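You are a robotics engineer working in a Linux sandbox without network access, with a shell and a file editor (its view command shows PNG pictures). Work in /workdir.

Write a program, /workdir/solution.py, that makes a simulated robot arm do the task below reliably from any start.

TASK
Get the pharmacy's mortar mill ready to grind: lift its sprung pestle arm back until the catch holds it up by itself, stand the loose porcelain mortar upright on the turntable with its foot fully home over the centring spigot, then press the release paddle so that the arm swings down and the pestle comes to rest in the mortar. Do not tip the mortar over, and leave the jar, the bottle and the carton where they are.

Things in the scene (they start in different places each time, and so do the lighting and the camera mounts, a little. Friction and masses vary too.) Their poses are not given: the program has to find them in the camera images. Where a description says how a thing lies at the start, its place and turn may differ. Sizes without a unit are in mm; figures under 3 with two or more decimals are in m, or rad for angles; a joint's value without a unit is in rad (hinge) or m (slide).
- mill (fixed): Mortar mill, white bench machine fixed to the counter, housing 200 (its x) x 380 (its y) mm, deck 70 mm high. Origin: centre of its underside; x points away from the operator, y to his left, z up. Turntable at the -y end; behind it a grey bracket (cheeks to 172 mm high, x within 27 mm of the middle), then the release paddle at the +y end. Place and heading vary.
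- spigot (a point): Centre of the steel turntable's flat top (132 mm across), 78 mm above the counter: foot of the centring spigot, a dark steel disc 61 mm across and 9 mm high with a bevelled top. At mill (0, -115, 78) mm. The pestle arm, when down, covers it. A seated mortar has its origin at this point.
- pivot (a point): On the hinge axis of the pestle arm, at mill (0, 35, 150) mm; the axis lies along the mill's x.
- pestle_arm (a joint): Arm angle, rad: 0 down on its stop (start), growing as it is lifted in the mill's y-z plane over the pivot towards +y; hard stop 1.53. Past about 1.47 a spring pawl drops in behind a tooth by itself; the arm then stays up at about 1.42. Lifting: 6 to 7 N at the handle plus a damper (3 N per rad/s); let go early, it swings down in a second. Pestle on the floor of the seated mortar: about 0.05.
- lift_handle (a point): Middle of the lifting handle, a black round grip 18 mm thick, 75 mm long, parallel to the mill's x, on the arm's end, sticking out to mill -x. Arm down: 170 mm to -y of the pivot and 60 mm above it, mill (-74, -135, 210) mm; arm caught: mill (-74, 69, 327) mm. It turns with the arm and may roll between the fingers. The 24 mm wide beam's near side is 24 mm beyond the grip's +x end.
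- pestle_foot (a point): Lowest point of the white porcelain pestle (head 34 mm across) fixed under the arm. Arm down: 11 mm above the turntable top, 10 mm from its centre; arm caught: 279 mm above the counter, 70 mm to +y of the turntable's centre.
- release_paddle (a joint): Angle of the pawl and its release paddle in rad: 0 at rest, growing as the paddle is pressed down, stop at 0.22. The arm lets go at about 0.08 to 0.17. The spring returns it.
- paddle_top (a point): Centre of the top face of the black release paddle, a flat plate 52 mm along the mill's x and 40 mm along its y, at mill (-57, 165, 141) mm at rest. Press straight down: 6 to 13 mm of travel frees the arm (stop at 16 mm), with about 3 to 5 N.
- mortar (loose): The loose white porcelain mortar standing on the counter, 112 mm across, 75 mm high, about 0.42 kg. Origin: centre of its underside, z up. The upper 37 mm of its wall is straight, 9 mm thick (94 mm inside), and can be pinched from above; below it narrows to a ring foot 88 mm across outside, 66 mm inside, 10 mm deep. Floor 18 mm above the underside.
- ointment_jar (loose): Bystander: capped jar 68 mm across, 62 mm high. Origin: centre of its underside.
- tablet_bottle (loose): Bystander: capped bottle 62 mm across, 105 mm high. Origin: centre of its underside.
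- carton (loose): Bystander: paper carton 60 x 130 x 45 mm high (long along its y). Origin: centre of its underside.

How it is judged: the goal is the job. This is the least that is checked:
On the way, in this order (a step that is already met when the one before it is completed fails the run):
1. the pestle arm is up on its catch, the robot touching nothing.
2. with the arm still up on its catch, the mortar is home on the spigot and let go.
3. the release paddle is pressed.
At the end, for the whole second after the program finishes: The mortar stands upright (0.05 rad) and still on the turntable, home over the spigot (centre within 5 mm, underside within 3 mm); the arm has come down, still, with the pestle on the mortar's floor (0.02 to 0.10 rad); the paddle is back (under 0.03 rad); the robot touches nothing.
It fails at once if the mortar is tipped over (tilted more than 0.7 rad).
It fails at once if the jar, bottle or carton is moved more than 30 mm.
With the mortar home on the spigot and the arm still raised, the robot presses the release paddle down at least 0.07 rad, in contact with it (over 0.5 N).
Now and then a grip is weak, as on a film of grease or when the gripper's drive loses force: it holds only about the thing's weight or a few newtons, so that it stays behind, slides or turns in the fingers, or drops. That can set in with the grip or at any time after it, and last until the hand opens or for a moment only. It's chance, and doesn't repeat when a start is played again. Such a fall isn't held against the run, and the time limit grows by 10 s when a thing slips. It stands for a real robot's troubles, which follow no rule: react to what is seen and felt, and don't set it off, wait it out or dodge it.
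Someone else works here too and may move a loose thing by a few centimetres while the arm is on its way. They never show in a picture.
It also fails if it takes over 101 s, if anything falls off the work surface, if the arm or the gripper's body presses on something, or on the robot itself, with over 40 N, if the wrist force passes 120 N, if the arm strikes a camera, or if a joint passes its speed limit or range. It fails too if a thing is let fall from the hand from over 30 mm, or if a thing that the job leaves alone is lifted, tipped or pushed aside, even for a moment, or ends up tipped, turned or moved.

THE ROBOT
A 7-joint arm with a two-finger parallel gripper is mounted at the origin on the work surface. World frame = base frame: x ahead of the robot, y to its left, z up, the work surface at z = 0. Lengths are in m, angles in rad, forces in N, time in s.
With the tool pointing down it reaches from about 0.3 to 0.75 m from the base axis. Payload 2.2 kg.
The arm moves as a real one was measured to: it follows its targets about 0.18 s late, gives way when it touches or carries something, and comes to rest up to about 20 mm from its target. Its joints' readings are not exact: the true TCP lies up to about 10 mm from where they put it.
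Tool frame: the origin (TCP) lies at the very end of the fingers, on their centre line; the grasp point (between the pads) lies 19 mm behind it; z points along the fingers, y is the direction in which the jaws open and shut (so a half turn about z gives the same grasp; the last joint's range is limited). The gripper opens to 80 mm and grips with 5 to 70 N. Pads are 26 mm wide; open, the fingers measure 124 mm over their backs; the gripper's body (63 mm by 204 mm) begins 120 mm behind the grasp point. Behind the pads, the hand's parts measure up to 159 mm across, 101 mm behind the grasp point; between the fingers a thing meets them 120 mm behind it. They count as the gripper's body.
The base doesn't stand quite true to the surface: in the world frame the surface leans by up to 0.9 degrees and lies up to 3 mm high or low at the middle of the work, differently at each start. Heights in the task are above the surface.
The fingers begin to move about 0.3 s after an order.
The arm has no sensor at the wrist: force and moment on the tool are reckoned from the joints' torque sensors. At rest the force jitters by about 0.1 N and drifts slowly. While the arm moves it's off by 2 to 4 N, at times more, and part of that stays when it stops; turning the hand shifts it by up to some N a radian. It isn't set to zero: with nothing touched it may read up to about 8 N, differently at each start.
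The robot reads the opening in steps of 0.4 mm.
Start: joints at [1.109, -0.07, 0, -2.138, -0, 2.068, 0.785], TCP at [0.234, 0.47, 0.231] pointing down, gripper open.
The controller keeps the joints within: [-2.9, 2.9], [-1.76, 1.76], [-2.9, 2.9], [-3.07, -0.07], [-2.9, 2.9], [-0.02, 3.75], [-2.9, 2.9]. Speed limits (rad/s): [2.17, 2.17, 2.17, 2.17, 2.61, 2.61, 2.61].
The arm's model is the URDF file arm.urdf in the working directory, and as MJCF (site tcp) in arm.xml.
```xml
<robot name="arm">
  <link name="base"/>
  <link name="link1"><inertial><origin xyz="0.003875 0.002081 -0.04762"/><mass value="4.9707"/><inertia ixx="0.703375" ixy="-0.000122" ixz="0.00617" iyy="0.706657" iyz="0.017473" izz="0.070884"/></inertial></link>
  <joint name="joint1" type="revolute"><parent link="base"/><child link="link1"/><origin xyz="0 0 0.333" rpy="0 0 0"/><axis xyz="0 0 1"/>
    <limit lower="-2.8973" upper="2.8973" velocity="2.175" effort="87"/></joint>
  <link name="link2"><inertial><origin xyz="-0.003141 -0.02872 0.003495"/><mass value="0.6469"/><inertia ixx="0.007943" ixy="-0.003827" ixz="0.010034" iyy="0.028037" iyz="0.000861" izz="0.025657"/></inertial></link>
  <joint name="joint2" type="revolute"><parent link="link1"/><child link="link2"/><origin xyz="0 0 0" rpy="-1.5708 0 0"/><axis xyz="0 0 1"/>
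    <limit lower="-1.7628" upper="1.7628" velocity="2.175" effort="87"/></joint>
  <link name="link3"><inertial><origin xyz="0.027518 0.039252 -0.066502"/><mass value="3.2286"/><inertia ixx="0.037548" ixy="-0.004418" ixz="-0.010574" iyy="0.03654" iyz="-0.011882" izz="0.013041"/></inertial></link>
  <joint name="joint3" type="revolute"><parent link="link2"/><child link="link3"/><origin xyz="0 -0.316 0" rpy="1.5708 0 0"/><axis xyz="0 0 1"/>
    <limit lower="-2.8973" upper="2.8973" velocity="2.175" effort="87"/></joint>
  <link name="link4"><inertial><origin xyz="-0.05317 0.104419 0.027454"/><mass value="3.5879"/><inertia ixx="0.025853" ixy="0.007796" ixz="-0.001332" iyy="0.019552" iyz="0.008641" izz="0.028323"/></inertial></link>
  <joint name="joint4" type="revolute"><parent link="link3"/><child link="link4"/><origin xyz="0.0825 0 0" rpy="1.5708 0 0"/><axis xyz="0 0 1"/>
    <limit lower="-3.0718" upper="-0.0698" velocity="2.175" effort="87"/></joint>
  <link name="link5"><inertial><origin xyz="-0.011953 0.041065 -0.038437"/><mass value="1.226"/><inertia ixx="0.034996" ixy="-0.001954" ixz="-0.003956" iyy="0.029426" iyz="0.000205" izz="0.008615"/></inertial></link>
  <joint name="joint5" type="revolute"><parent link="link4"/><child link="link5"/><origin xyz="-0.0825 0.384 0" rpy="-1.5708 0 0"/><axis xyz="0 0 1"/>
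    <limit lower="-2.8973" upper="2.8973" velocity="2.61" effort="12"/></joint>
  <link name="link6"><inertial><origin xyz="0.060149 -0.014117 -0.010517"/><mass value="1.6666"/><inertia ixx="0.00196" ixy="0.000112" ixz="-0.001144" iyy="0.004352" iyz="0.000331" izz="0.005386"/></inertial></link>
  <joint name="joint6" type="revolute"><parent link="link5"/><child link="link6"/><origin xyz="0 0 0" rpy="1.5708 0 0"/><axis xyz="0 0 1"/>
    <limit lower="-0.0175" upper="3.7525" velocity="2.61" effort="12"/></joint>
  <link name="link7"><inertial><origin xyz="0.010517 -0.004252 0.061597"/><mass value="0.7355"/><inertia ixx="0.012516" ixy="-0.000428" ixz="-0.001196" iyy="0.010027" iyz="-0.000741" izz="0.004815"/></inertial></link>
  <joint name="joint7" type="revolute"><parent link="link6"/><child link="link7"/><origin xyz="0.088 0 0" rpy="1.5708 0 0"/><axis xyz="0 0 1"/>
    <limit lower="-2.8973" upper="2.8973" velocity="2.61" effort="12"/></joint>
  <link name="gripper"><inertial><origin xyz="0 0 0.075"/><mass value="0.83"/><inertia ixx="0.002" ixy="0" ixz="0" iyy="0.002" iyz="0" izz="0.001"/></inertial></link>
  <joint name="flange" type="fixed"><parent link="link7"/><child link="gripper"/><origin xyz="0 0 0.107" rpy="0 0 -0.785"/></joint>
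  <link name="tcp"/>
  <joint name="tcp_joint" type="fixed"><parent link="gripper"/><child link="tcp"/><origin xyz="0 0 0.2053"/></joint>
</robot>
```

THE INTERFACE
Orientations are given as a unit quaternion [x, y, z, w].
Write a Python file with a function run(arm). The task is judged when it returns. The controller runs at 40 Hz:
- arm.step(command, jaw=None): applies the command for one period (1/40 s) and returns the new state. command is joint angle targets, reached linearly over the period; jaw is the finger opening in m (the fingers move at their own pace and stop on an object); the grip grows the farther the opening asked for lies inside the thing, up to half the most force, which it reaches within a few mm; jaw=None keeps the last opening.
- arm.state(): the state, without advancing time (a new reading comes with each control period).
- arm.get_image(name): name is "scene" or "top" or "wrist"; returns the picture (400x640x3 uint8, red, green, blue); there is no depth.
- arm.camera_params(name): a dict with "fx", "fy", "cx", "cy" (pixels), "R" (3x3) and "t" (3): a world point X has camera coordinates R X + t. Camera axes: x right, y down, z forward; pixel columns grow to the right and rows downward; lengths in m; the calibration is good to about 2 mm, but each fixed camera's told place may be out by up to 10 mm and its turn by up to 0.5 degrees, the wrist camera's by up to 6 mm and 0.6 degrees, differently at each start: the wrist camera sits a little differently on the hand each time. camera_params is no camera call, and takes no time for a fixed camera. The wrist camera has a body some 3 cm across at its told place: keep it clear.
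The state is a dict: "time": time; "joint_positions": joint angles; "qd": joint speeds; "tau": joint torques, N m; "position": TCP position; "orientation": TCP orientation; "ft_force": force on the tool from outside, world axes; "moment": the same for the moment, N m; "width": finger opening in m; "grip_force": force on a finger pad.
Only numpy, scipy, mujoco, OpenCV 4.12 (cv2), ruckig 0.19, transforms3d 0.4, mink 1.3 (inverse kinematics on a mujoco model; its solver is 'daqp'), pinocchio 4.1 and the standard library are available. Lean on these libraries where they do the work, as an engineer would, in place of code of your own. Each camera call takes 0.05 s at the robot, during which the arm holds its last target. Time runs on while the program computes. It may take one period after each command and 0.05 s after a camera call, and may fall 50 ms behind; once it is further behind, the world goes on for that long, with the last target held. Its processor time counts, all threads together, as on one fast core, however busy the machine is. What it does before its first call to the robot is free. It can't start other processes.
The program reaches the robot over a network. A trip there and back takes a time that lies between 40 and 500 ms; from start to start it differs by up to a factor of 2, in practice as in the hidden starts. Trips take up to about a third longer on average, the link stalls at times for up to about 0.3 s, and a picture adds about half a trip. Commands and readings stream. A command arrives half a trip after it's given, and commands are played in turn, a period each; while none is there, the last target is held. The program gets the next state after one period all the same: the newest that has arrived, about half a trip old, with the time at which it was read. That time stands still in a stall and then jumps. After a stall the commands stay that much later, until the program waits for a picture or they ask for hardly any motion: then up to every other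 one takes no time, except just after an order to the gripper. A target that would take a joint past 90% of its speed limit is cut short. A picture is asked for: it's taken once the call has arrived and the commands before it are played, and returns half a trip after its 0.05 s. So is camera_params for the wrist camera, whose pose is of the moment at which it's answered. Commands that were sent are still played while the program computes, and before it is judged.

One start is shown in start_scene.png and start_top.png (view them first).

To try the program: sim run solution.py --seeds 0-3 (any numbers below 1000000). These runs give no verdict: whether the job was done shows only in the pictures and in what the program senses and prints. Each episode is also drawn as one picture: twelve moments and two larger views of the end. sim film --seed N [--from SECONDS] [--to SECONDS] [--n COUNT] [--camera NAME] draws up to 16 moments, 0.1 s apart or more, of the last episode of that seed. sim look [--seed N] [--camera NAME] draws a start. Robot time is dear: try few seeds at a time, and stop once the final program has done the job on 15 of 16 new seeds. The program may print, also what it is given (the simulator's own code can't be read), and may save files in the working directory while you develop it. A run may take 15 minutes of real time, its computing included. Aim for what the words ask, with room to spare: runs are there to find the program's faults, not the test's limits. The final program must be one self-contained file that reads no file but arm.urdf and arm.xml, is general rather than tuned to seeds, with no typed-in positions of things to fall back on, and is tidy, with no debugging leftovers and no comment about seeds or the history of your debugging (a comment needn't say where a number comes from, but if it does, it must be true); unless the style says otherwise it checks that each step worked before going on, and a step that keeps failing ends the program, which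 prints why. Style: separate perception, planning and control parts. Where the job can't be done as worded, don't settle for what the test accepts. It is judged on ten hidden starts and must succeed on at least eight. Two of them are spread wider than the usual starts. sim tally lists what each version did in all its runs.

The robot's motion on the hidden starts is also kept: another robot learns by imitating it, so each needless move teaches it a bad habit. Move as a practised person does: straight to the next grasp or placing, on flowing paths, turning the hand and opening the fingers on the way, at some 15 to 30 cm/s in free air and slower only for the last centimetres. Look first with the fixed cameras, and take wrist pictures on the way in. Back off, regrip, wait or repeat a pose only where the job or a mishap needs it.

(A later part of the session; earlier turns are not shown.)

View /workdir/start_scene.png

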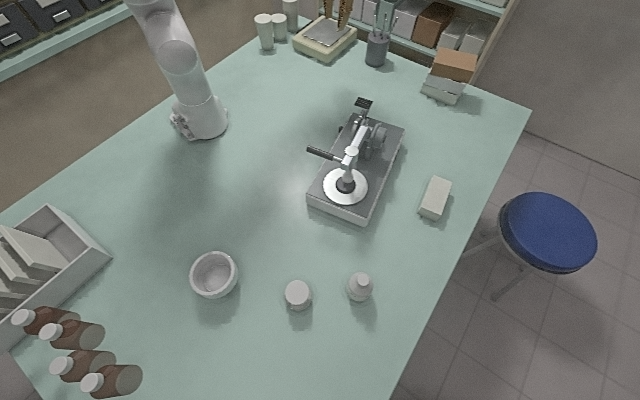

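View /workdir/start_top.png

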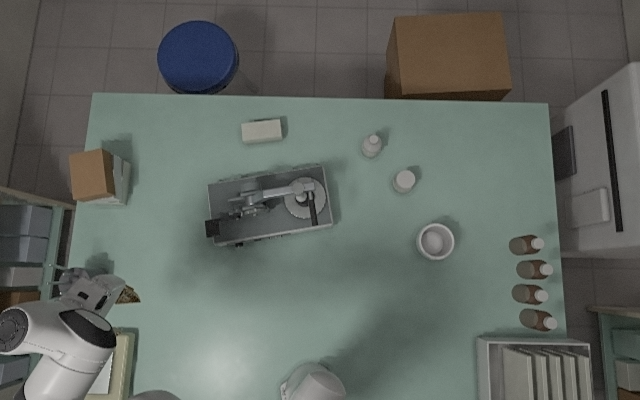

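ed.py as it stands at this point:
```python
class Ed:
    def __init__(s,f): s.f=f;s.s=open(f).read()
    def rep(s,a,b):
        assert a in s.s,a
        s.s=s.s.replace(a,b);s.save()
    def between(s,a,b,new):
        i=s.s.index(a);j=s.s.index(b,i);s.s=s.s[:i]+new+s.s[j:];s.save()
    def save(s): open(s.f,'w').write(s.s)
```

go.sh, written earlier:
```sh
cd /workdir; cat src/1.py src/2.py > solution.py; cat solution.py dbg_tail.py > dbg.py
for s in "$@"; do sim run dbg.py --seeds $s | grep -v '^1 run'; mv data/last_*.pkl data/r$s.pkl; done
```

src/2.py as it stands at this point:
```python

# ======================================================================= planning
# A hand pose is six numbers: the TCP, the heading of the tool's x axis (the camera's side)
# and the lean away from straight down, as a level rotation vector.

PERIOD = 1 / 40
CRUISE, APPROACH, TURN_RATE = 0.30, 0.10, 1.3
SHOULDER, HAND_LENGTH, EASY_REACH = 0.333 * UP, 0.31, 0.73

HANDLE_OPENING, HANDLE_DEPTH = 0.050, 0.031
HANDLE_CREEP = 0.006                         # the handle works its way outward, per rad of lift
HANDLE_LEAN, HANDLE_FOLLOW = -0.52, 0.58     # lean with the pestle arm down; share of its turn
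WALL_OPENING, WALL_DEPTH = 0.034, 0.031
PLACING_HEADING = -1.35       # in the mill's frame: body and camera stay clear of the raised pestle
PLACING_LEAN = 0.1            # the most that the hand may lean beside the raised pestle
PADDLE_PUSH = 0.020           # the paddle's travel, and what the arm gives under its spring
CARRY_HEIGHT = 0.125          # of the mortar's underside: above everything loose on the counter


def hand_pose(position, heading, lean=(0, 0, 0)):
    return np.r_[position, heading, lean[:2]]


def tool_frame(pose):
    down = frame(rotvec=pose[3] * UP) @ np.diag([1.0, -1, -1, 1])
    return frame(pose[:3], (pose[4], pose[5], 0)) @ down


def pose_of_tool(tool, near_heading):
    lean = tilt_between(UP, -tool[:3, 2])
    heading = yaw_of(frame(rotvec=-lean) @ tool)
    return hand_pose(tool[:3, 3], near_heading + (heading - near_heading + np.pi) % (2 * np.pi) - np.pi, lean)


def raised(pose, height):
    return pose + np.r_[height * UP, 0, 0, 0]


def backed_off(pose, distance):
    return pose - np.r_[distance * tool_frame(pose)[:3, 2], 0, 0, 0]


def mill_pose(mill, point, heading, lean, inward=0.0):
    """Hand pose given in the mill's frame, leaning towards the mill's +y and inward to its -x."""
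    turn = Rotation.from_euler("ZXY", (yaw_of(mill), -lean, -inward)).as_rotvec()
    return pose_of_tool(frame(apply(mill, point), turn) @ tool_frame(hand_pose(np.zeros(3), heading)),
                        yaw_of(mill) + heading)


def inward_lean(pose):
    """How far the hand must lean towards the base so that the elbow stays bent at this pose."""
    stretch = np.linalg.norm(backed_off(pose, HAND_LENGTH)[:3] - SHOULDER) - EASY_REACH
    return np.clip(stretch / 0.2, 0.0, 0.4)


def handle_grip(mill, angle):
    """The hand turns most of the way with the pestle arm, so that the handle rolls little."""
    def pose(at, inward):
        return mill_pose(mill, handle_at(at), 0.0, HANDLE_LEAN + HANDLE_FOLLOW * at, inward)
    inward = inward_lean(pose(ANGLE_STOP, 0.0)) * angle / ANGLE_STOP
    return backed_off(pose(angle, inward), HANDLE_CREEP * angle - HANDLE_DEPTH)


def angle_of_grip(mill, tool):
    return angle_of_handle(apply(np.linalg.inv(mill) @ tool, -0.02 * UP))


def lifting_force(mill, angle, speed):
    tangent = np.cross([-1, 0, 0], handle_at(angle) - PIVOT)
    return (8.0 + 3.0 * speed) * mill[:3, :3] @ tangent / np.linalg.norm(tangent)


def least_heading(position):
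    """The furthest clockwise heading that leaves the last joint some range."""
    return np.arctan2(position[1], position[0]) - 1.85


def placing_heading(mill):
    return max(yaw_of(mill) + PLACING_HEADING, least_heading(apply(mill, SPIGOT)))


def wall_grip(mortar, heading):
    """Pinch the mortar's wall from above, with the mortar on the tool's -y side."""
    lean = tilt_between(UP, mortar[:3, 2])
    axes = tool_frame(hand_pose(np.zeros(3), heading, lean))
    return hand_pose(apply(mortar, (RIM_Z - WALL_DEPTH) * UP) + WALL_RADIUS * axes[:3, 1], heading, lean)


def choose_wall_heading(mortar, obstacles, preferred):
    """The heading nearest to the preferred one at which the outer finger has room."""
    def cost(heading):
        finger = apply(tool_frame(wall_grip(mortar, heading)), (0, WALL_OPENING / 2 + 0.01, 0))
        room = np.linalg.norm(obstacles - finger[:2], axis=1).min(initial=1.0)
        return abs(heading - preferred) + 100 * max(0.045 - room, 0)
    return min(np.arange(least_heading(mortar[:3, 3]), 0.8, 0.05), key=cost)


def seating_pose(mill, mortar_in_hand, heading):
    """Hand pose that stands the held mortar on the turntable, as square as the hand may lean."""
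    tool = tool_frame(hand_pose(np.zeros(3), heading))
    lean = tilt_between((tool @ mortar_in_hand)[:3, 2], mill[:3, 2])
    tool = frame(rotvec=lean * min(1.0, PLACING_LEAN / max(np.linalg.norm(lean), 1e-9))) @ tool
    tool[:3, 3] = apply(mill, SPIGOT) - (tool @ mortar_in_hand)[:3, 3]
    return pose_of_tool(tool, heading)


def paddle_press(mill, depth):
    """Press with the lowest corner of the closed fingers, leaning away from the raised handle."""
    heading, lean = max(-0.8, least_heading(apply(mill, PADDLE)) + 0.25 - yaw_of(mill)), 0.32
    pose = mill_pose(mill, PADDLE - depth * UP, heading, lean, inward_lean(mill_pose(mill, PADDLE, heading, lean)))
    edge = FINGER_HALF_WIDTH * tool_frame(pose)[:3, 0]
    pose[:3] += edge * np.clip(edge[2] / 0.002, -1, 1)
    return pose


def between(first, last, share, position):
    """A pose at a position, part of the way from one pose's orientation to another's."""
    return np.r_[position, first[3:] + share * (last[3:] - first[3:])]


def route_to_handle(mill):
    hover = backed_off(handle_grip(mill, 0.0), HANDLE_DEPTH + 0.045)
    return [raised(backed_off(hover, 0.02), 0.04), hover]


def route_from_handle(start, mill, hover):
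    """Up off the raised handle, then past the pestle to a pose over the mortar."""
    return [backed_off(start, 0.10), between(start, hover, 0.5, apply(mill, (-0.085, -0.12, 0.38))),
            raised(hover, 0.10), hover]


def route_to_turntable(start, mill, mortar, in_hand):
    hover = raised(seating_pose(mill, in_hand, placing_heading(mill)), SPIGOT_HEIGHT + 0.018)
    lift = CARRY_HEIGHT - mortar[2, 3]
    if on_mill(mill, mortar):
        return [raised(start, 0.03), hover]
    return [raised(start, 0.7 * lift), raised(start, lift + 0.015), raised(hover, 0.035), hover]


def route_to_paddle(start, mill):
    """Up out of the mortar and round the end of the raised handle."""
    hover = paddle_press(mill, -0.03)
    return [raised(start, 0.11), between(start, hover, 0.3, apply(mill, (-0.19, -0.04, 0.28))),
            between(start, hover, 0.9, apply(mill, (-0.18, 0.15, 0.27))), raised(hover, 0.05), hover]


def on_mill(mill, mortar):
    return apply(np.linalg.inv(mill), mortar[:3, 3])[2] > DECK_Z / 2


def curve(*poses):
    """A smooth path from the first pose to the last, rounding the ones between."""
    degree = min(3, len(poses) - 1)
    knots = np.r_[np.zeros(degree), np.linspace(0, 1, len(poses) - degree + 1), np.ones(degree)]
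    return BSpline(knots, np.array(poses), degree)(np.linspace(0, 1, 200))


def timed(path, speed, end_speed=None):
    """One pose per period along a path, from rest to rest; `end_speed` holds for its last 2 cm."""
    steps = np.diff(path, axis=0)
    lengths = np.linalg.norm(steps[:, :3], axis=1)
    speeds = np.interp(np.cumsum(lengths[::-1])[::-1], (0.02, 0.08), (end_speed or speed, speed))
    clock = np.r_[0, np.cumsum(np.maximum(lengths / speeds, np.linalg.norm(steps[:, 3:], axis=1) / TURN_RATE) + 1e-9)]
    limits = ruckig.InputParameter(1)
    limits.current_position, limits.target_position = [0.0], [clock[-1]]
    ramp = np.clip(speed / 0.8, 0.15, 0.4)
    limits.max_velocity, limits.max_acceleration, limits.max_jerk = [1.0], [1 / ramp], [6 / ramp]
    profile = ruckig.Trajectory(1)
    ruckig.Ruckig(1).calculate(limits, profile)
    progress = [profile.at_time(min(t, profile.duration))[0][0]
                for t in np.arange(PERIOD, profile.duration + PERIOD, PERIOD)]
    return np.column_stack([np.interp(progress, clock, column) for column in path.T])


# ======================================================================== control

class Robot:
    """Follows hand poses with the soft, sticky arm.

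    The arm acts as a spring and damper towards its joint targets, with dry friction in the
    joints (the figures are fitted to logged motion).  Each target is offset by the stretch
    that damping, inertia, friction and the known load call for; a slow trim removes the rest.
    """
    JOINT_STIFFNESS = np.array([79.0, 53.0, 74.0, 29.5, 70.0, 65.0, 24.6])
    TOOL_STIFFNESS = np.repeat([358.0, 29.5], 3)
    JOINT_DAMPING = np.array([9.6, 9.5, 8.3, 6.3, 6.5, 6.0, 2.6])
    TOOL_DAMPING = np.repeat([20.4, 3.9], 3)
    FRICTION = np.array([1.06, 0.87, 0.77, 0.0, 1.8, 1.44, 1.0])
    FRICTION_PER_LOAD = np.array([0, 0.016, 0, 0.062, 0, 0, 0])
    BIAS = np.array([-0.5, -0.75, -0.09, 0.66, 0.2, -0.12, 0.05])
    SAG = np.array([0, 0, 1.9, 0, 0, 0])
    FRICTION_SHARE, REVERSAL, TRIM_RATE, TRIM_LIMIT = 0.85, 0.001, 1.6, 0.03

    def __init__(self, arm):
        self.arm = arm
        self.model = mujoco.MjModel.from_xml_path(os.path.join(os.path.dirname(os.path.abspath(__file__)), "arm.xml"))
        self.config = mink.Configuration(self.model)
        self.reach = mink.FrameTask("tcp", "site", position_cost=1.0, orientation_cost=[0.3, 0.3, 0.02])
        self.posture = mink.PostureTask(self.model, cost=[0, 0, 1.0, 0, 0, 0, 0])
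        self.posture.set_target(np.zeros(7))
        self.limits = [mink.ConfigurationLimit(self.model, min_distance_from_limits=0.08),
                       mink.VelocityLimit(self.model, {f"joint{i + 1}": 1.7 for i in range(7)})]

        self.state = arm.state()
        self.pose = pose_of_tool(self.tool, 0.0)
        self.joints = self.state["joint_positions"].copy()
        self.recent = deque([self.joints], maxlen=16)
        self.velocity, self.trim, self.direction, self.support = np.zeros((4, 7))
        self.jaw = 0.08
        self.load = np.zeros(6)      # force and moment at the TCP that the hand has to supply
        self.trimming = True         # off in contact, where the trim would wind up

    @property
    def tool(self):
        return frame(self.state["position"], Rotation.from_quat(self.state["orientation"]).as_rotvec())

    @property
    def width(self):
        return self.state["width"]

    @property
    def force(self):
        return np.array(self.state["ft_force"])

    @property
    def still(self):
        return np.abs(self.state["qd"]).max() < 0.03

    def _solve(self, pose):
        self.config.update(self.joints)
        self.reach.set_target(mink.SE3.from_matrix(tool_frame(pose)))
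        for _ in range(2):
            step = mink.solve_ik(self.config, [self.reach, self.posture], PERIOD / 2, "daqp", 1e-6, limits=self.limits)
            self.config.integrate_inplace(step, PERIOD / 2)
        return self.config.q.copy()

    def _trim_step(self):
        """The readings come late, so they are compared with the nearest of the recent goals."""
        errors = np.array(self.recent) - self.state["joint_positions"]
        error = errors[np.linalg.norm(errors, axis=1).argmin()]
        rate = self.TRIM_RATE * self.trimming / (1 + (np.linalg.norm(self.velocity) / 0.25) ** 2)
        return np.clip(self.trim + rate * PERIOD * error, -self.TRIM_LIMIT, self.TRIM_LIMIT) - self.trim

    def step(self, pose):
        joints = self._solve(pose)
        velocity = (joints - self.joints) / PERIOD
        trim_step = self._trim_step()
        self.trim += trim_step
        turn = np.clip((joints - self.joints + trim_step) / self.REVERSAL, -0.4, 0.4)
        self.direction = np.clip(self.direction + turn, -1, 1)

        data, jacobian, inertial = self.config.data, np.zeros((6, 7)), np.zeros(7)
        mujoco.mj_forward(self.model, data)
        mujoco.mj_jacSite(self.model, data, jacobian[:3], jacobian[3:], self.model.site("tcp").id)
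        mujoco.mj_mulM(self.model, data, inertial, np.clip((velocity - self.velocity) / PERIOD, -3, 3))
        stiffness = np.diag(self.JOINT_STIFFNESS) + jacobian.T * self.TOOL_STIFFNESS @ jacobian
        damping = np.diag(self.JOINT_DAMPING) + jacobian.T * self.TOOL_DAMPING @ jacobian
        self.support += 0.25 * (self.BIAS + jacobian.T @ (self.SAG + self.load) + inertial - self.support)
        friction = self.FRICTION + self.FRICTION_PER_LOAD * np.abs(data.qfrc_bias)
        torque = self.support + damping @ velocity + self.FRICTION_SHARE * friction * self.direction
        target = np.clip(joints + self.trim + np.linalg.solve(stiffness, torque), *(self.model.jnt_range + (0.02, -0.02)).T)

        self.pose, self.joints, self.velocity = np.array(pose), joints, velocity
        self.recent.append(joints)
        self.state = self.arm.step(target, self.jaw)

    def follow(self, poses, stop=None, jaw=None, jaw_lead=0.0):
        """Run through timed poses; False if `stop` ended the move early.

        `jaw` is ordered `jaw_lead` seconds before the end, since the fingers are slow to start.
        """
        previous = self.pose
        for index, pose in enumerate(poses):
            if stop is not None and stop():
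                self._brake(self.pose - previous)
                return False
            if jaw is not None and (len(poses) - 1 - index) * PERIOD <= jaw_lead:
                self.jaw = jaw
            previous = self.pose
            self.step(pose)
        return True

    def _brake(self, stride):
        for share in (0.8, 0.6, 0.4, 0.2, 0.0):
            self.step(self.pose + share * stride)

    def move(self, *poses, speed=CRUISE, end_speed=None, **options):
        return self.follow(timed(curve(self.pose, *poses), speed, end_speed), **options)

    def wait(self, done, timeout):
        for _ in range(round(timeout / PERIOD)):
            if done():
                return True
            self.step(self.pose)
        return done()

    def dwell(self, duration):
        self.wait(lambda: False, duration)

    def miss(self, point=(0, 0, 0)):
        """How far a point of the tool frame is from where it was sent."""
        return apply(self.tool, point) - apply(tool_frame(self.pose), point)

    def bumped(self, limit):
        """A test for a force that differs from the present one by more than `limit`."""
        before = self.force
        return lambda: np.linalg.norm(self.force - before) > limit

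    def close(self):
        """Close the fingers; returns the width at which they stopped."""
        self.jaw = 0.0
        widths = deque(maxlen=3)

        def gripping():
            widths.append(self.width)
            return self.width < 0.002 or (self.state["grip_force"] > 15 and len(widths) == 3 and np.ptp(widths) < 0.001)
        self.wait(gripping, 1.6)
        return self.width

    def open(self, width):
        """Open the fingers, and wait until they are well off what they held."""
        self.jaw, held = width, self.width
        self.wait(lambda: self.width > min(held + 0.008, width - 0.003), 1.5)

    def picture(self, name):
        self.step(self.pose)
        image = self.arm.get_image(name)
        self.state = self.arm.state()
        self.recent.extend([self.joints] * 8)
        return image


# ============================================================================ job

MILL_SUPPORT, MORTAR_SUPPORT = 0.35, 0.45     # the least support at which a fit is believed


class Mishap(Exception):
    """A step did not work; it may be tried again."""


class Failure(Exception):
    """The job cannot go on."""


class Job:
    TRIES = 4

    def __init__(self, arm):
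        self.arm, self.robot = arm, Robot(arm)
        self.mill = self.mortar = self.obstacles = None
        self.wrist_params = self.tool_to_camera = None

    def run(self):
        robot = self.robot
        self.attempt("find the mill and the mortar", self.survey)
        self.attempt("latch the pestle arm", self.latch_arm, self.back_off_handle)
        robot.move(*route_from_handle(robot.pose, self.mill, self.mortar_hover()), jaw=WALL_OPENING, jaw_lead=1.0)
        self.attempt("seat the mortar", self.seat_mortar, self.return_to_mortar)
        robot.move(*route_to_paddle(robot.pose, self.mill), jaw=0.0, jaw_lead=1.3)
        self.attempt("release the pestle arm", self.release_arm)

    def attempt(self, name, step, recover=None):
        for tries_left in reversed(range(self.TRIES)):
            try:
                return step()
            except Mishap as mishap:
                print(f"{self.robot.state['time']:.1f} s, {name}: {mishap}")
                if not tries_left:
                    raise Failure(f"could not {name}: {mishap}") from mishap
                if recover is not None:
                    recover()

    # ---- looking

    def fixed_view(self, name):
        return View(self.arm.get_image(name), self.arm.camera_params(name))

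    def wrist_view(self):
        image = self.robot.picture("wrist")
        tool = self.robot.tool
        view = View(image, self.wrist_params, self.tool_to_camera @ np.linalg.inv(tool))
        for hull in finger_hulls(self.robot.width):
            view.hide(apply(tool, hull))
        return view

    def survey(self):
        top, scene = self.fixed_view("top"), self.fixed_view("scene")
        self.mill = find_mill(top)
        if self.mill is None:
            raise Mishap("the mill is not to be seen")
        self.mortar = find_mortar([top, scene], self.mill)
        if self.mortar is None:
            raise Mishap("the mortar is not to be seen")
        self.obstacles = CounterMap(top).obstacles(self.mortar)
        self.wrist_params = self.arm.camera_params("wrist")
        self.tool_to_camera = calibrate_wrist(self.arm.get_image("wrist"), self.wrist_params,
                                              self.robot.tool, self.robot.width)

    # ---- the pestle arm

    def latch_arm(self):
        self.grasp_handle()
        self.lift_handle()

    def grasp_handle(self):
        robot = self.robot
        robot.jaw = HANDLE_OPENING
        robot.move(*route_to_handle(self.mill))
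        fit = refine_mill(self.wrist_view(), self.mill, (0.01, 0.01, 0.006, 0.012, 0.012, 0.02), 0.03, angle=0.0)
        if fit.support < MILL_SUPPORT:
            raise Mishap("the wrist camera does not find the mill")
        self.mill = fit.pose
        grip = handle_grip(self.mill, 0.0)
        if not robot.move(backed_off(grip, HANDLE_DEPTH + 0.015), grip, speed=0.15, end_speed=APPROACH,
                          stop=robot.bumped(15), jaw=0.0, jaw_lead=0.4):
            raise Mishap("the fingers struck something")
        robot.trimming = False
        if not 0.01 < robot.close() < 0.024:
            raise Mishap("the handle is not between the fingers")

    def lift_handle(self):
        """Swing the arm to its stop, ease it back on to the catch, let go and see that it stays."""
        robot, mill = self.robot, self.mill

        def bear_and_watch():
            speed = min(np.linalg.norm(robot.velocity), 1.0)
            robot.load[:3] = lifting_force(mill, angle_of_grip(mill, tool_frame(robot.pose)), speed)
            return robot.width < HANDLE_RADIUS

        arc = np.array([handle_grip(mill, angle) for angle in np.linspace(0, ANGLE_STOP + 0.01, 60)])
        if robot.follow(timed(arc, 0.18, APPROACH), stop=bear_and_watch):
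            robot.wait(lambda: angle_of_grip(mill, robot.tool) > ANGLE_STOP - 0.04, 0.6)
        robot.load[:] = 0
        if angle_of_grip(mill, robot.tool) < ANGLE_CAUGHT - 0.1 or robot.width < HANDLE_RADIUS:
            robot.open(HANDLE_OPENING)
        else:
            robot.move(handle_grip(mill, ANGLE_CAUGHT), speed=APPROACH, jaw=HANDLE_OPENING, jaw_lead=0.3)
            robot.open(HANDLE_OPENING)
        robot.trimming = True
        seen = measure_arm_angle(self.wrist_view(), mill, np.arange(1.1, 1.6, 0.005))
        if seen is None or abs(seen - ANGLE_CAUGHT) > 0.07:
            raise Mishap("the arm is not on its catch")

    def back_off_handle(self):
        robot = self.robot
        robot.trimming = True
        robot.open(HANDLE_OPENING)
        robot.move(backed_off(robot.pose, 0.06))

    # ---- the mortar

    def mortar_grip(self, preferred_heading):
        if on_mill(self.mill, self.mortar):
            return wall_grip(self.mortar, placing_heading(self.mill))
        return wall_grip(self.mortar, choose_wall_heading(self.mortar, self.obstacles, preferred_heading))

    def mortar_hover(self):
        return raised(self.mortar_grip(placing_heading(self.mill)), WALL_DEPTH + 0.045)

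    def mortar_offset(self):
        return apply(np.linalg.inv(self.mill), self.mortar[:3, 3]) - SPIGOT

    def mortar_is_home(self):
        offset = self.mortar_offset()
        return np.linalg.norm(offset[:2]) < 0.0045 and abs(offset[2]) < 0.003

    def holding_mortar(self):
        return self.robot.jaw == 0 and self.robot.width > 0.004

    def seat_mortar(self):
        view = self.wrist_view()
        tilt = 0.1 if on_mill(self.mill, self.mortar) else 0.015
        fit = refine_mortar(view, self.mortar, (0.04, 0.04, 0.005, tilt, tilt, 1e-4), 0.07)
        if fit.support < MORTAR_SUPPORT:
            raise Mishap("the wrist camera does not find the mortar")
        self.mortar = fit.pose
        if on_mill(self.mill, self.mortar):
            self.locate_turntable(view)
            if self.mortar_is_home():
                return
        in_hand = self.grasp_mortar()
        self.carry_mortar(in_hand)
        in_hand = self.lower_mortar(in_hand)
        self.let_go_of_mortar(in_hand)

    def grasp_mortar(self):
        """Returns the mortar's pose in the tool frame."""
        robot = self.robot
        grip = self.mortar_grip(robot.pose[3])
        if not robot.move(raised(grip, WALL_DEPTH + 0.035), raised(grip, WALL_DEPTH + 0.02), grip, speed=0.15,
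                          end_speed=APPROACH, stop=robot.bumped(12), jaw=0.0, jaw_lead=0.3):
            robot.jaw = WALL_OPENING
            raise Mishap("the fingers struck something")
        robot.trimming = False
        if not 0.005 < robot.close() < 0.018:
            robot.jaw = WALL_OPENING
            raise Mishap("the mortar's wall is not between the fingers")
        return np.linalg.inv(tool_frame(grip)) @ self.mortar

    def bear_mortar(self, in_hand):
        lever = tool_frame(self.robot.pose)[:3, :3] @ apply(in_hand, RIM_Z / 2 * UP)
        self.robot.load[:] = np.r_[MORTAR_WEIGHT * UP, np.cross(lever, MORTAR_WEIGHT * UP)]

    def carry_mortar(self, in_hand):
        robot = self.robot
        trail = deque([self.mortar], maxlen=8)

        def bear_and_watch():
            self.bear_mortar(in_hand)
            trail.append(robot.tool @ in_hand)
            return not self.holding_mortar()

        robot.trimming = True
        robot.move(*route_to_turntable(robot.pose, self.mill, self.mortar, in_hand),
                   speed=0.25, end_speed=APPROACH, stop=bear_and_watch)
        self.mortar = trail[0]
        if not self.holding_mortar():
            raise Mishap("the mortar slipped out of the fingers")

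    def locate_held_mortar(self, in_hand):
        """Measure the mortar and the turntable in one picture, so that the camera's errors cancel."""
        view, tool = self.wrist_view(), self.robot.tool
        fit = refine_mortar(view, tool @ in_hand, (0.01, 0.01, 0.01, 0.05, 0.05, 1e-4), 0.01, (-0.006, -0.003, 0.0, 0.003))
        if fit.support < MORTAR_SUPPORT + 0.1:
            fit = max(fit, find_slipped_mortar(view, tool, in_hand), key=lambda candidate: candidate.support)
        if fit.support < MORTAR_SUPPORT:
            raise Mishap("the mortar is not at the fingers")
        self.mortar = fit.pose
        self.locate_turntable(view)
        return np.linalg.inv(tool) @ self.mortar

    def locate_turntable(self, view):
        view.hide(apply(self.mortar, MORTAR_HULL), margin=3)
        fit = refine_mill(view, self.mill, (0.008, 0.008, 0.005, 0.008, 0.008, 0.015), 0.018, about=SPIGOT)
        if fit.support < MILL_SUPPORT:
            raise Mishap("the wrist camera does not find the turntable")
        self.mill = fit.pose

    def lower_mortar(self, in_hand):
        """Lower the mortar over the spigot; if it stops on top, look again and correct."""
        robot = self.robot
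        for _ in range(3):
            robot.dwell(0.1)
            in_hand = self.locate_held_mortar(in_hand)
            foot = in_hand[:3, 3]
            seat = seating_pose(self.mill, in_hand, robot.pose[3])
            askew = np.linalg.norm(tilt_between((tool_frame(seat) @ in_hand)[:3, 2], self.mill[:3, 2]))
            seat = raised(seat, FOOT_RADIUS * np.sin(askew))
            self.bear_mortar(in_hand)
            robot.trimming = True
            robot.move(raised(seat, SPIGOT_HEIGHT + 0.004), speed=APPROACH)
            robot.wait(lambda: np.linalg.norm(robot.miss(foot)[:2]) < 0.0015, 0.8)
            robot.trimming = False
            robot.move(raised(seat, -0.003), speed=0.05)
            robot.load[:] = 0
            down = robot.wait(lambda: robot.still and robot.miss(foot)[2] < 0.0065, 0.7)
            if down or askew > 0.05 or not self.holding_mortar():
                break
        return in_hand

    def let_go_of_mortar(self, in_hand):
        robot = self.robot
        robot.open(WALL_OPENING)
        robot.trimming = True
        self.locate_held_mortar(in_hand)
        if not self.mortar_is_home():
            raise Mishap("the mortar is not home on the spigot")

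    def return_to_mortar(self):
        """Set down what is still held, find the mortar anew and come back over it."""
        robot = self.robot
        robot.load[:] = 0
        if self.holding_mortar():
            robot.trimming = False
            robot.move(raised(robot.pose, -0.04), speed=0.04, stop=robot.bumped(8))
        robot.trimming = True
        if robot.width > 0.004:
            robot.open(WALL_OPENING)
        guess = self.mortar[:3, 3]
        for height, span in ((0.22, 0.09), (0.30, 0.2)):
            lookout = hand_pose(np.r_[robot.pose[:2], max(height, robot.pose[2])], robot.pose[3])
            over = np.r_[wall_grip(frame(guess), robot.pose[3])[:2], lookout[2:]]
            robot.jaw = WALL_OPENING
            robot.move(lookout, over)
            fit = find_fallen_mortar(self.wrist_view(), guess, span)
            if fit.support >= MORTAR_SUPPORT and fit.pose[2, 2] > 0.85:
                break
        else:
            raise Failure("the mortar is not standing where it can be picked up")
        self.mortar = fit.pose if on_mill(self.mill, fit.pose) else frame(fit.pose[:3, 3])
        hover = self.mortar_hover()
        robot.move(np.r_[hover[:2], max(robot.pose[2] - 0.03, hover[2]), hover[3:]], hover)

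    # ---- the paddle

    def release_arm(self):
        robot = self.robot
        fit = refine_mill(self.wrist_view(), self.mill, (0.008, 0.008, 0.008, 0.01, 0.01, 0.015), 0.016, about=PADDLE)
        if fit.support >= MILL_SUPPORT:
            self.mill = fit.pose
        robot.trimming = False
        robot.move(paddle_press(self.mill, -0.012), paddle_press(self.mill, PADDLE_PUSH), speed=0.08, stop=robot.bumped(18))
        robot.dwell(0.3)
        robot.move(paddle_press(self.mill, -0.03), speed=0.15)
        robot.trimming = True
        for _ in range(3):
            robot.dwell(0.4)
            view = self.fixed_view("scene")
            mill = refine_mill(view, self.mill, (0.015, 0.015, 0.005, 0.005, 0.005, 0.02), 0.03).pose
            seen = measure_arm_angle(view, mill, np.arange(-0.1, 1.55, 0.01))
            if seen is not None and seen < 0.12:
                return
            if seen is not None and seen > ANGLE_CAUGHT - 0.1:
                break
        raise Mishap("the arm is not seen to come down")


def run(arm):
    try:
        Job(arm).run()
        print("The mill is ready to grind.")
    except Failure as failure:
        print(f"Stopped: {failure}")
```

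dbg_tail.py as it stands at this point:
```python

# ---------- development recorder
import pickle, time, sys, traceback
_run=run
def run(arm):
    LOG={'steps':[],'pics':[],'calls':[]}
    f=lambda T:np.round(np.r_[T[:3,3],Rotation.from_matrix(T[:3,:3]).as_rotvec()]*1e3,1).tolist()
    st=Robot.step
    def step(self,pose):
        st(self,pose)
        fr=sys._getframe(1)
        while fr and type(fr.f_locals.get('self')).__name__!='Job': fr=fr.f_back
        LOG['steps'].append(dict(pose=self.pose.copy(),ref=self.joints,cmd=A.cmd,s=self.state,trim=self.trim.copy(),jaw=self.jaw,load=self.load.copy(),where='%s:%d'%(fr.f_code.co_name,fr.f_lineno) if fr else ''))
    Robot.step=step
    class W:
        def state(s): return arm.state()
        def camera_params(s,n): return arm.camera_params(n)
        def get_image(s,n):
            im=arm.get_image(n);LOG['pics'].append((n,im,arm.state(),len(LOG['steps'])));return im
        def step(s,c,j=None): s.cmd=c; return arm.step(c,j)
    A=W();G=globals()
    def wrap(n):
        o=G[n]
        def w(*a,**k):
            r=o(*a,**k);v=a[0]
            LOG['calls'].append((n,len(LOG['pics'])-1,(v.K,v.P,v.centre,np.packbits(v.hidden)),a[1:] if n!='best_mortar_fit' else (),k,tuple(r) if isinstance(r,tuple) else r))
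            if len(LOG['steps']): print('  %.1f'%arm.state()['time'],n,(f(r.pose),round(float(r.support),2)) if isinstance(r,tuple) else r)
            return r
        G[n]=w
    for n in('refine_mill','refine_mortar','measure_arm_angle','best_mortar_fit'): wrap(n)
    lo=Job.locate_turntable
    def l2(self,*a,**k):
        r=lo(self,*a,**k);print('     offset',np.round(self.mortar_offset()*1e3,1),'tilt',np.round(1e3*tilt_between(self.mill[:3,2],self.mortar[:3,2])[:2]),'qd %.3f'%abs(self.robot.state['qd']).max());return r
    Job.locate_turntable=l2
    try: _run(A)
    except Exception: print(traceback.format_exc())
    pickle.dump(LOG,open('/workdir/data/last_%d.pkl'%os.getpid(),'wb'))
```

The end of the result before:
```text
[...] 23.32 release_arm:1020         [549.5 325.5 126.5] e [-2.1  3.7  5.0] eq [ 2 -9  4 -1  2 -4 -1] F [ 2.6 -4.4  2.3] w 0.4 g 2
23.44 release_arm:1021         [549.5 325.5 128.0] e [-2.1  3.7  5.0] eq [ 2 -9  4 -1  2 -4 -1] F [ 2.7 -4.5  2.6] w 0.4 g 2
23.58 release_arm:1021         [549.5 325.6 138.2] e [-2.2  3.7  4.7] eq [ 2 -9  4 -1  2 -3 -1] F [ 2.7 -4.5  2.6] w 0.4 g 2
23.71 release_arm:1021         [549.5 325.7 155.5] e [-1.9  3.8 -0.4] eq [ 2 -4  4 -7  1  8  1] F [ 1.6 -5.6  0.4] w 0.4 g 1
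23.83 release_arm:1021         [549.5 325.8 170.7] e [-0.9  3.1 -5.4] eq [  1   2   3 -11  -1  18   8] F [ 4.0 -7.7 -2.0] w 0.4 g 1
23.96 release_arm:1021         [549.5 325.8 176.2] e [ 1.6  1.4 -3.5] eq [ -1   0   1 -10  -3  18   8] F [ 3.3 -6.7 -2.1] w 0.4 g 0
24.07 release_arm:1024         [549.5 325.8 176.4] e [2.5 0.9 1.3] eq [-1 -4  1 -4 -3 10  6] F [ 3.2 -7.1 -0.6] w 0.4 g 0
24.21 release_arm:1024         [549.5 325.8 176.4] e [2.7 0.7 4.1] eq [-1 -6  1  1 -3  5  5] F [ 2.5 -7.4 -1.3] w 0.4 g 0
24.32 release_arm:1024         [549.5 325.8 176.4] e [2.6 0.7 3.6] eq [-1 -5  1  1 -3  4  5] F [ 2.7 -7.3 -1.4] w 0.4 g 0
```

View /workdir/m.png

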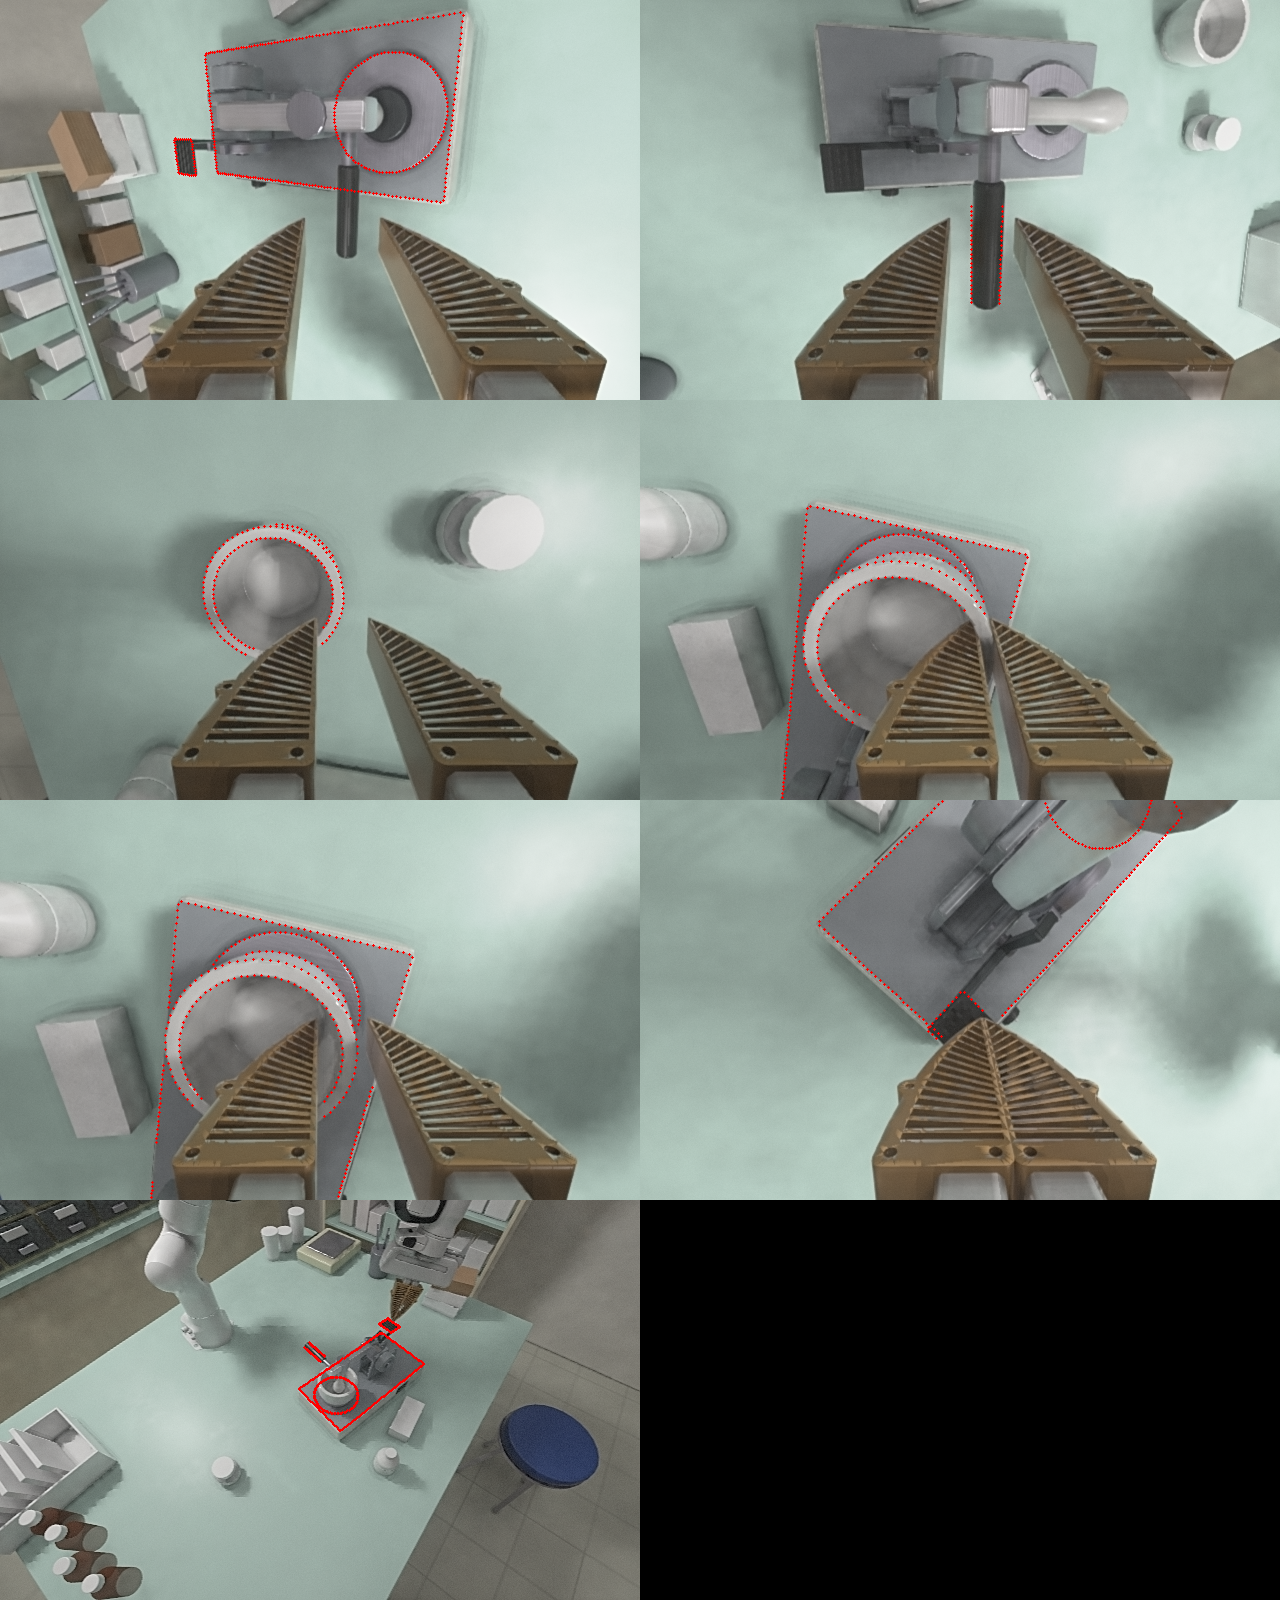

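```bash
cd /workdir; python - <<'E'
from ed import *
e=Ed('src/2.py')
e.between("    def carry_mortar","    def locate_held",'''    def carry_mortar(self, in_hand):
        robot, start = self.robot, self.robot.pose
        trail = deque([self.mortar], maxlen=8)

        def weak_at_start():
            return robot.state["grip_force"] < FIRM_GRIP and np.linalg.norm(robot.pose[:2] - start[:2]) < 0.01

        def bear_and_watch():
            self.bear_mortar(in_hand)
            trail.append(robot.tool @ in_hand)
            return weak_at_start() or not self.holding_mortar()

        robot.trimming = True
        if robot.move(*route_to_turntable(start, self.mill, self.mortar, in_hand),
                      speed=0.25, end_speed=APPROACH, stop=bear_and_watch):
            self.mortar = robot.tool @ in_hand
        elif np.linalg.norm(robot.pose[:2] - start[:2]) < 0.03:
            self.set_down(start)
            raise Mishap("the grip did not hold the mortar")
        else:
            self.mortar = trail[0]
            raise MortarLost("the mortar slipped out of the fingers")

    def set_down(self, pose):
        """If the fingers still hold something, lower it towards a pose until it touches; then let go."""
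        robot = self.robot
        if self.holding_mortar():
            robot.trimming = False
            touched = robot.bumped(10)
            robot.move(pose, speed=0.06, stop=lambda: touched() or not self.holding_mortar())
        robot.load[:] = 0
        robot.open(WALL_OPENING)
        robot.trimming = True

''')
e.between("    def return_to_mortar","    # ---- the paddle",'''    def return_to_mortar(self, mishap):
        robot = self.robot
        self.set_down(raised(robot.pose, -0.04))
        if isinstance(mishap, MortarLost):
            self.search_for_mortar()
        hover = self.mortar_hover()
        height = max(robot.pose[2], hover[2])
        robot.move(np.r_[robot.pose[:2], height, robot.pose[3:]], np.r_[hover[:2], height, hover[3:]], hover)

    def search_for_mortar(self):
        """Look down on where the mortar was last known to be, from higher up if need be."""
        robot, guess = self.robot, self.mortar[:3, 3]
        heading = placing_heading(self.mill) if self.near_mill(guess) else robot.pose[3]
        for height, span in ((0.22, 0.09), (0.30, 0.2)):
            lookout = hand_pose(np.r_[wall_grip(frame(guess), heading)[:2], height], heading)
            robot.move(np.r_[robot.pose[:2], lookout[2:]], lookout)
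            fit = find_fallen_mortar(self.wrist_view(), guess, span)
            if fit.support >= MORTAR_SUPPORT and fit.pose[2, 2] > 0.85:
                self.mortar = fit.pose if on_mill(self.mill, fit.pose) else frame(fit.pose[:3, 3])
                return
        raise Failure("the mortar is not standing where it can be picked up")

''')
e.rep("        heading = placing_heading(self.mill) if self.near_mill(guess) else robot.pose[3]\n","        heading = max(placing_heading(self.mill), least_heading(guess))\n")
e.rep("def back_off_handle(self):","def back_off_handle(self, _mishap):")
e.rep("recover()","recover(mishap)")
e.rep("class Failure(",'''class MortarLost(Mishap):
    """The mortar is not where it was thought to be."""


class Failure(''')
e.rep('raise Mishap("the wrist camera does not find the mortar")','raise MortarLost("the wrist camera does not find the mortar")')
e.rep('raise Mishap("the mortar is not at the fingers")','raise MortarLost("the mortar is not at the fingers")')
e.rep('self.state["grip_force"] > 15','self.state["grip_force"] > FIRM_GRIP')
e.rep("class Robot:","FIRM_GRIP = 15.0\n\n\nclass Robot:")
e=Ed('dbg_tail.py')
e.rep("        def step(s,c,j=None): s.cmd=c; return arm.step(c,j)\n",'''        def step(s,c,j=None):
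            s.cmd=c
            for w,a,b,v in INJ.get('jaw',[]):
                n=sum(l['where'].startswith(w) for l in LOG['steps'])
                if a<=n<b and LOG['steps'][-1]['where'].startswith(w): j=v
            return arm.step(c,j)
''')
e.rep("    st=Robot.step\n","    st=Robot.step\n    INJ=eval(open('/workdir/inj.txt').read())\n")
e.rep("    try: _run(A)",'''    sp=seating_pose;offs=list(INJ.get('seat',[]))
    def sp2(*a):
        p=sp(*a)
        if sys._getframe(1).f_code.co_name=='lower_mortar' and offs: p[:2]+=offs.pop(0)
        return p
    G['seating_pose']=sp2
    try: _run(A)''')
E
echo "dict(jaw=[('lift_handle',25,45,.06)],seat=[(.009,0),(0,.0045)])" > inj.txt; bash go.sh 3
echo "dict(jaw=[('carry_mortar',30,44,.03)],seat=[(-.01,0)]*3)" > inj.txt; bash go.sh 6
echo "dict(jaw=[('carry_mortar',25,999,.0088)])" > inj.txt; bash go.sh 7
```

```text
seed 3: ran (28.2 s, 0.29 s of it while the program computed)
  peaks (forces smoothed over 0.04 s; joint_speed as a share of its limit): {'wrist_N': 11.85, 'joint_speed': 0.56}; upsets: ['mortar was moved 25 mm at 10.6 s']
  printed:
      3.9 refine_mill ([526.3, 87.1, -11.1, -15.0, -1.4, 39.4], 0.78)
      8.7 measure_arm_angle 1.4199999999999933
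      11.6 refine_mortar ([558.6, -251.4, -4.8, -14.7, -4.6, 0.0], 0.82)
      15.9 refine_mortar ([526.4, -28.1, 94.8, -16.2, 8.7, -36.4], 0.72)
      15.9 refine_mill ([537.5, 92.3, -4.9, -14.8, -6.4, 39.9], 0.87)
         offset [-15.3  -6.4  20. ] tilt [-1. 16.] qd 0.016
      18.4 refine_mortar ([555.9, -21.0, 84.5, -8.8, -21.9, -37.3], 0.7)
      18.4 refine_mill ([536.4, 92.8, -6.1, -14.5, -11.0, 41.6], 0.84)
         offset [15.8 -0.9 10.8] tilt [  5. -10.] qd 0.001
      21.4 refine_mortar ([540.7, -19.0, 74.7, -12.0, -15.2, -44.8], 0.69)
      21.4 refine_mill ([536.5, 93.7, -5.5, -10.8, -17.4, 42.2], 0.91)
         offset [0.8 1.3 0.9] tilt [-2.  3.] qd 0.002
      24.1 refine_mill ([543.7, 95.5, -0.2, -5.2, -31.2, 45.0], 0.53)
      26.7 refine_mill ([534.7, 99.6, -5.4, -5.2, -31.1, 46.8], 0.79)
      26.8 measure_arm_angle 0.039999999999999925
    The mill is ready to grind.
seed 3 drawn, picture: /workdir/pics/film_24_3.png
seed 6: ran (34.92 s, 0.36 s of it while the program computed)
  peaks (forces smoothed over 0.04 s; joint_speed as a share of its limit): {'wrist_N': 11.64, 'joint_speed': 0.53}
  printed:
      3.9 refine_mill ([553.0, 99.8, -5.7, -20.3, 10.1, -67.0], 0.75)
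      8.6 measure_arm_angle 1.4199999999999933
      11.8 refine_mortar ([538.8, -348.8, -0.4, -9.8, 7.9, -0.0], 0.84)
    15.7 s, seat the mortar: the mortar slipped out of the fingers
      18.1 best_mortar_fit ([484.8, -222.2, -8.9, -47.2, 48.7, 1.7], 0.16)
      19.3 best_mortar_fit ([431.3, -212.3, -0.9, -11.1, 30.4, 0.5], 1.0)
      21.2 refine_mortar ([434.4, -204.4, 0.3, -4.4, 1.4, -0.0], 0.85)
      25.2 refine_mortar ([543.1, -12.0, 103.7, -17.7, 21.7, -25.5], 0.79)
      25.2 refine_mill ([560.3, 105.1, -0.7, -15.8, 5.6, -61.5], 0.95)
         offset [-10.5  -4.6  24.5] tilt [-2. 16.] qd 0.005
      28.2 refine_mortar ([550.0, -7.0, 79.2, -6.1, 12.0, -25.8], 0.77)
      28.2 refine_mill ([559.4, 106.7, -0.5, -12.8, 1.2, -59.2], 0.97)
         offset [-2.8 -0.   0.2] tilt [ 7. 11.] qd 0.001
      30.8 refine_mill ([566.7, 106.6, 4.2, -11.7, -9.9, -61.1], 0.67)
      33.4 refine_mill ([561.9, 113.2, 9.9, -8.3, -9.1, -57.8], 0.85)
      33.5 measure_arm_angle 0.039999999999999925
    The mill is ready to grind.
seed 6 drawn, picture: /workdir/pics/film_25_6.png
seed 7: ran (24.43 s, 0.23 s of it while the program computed)
  peaks (forces smoothed over 0.04 s; joint_speed as a share of its limit): {'wrist_N': 11.78, 'joint_speed': 0.61}
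  printed:
      3.5 refine_mill ([556.2, 175.1, -5.3, -10.8, 0.9, -127.7], 0.73)
      8.2 measure_arm_angle 1.4099999999999935
      11.1 refine_mortar ([615.8, -202.3, -0.4, -5.0, -2.5, -0.0], 0.9)
      15.5 refine_mortar ([537.4, 63.5, 98.6, -9.0, 18.4, 41.3], 0.87)
      15.5 refine_mill ([565.0, 178.4, 0.7, -7.7, -4.4, -133.4], 0.97)
         offset [-11.6  -3.3  19.1] tilt [-1. 22.] qd 0.015
      17.6 refine_mortar ([551.1, 66.9, 79.3, -4.7, -16.6, 40.3], 0.85)
      17.6 refine_mill ([563.6, 179.5, 0.3, -3.9, -8.4, -130.5], 0.9)
         offset [2.9 1.5 0.6] tilt [ 0. -9.] qd 0.008
      20.4 refine_mill ([570.4, 177.9, 5.2, -2.3, -19.0, -134.5], 0.58)
      23.0 refine_mill ([558.4, 188.3, 8.5, 3.2, -19.0, -138.6], 0.72)
      23.1 measure_arm_angle 0.049999999999999906
    The mill is ready to grind.
seed 7 drawn, picture: /workdir/pics/film_26_7.png
```

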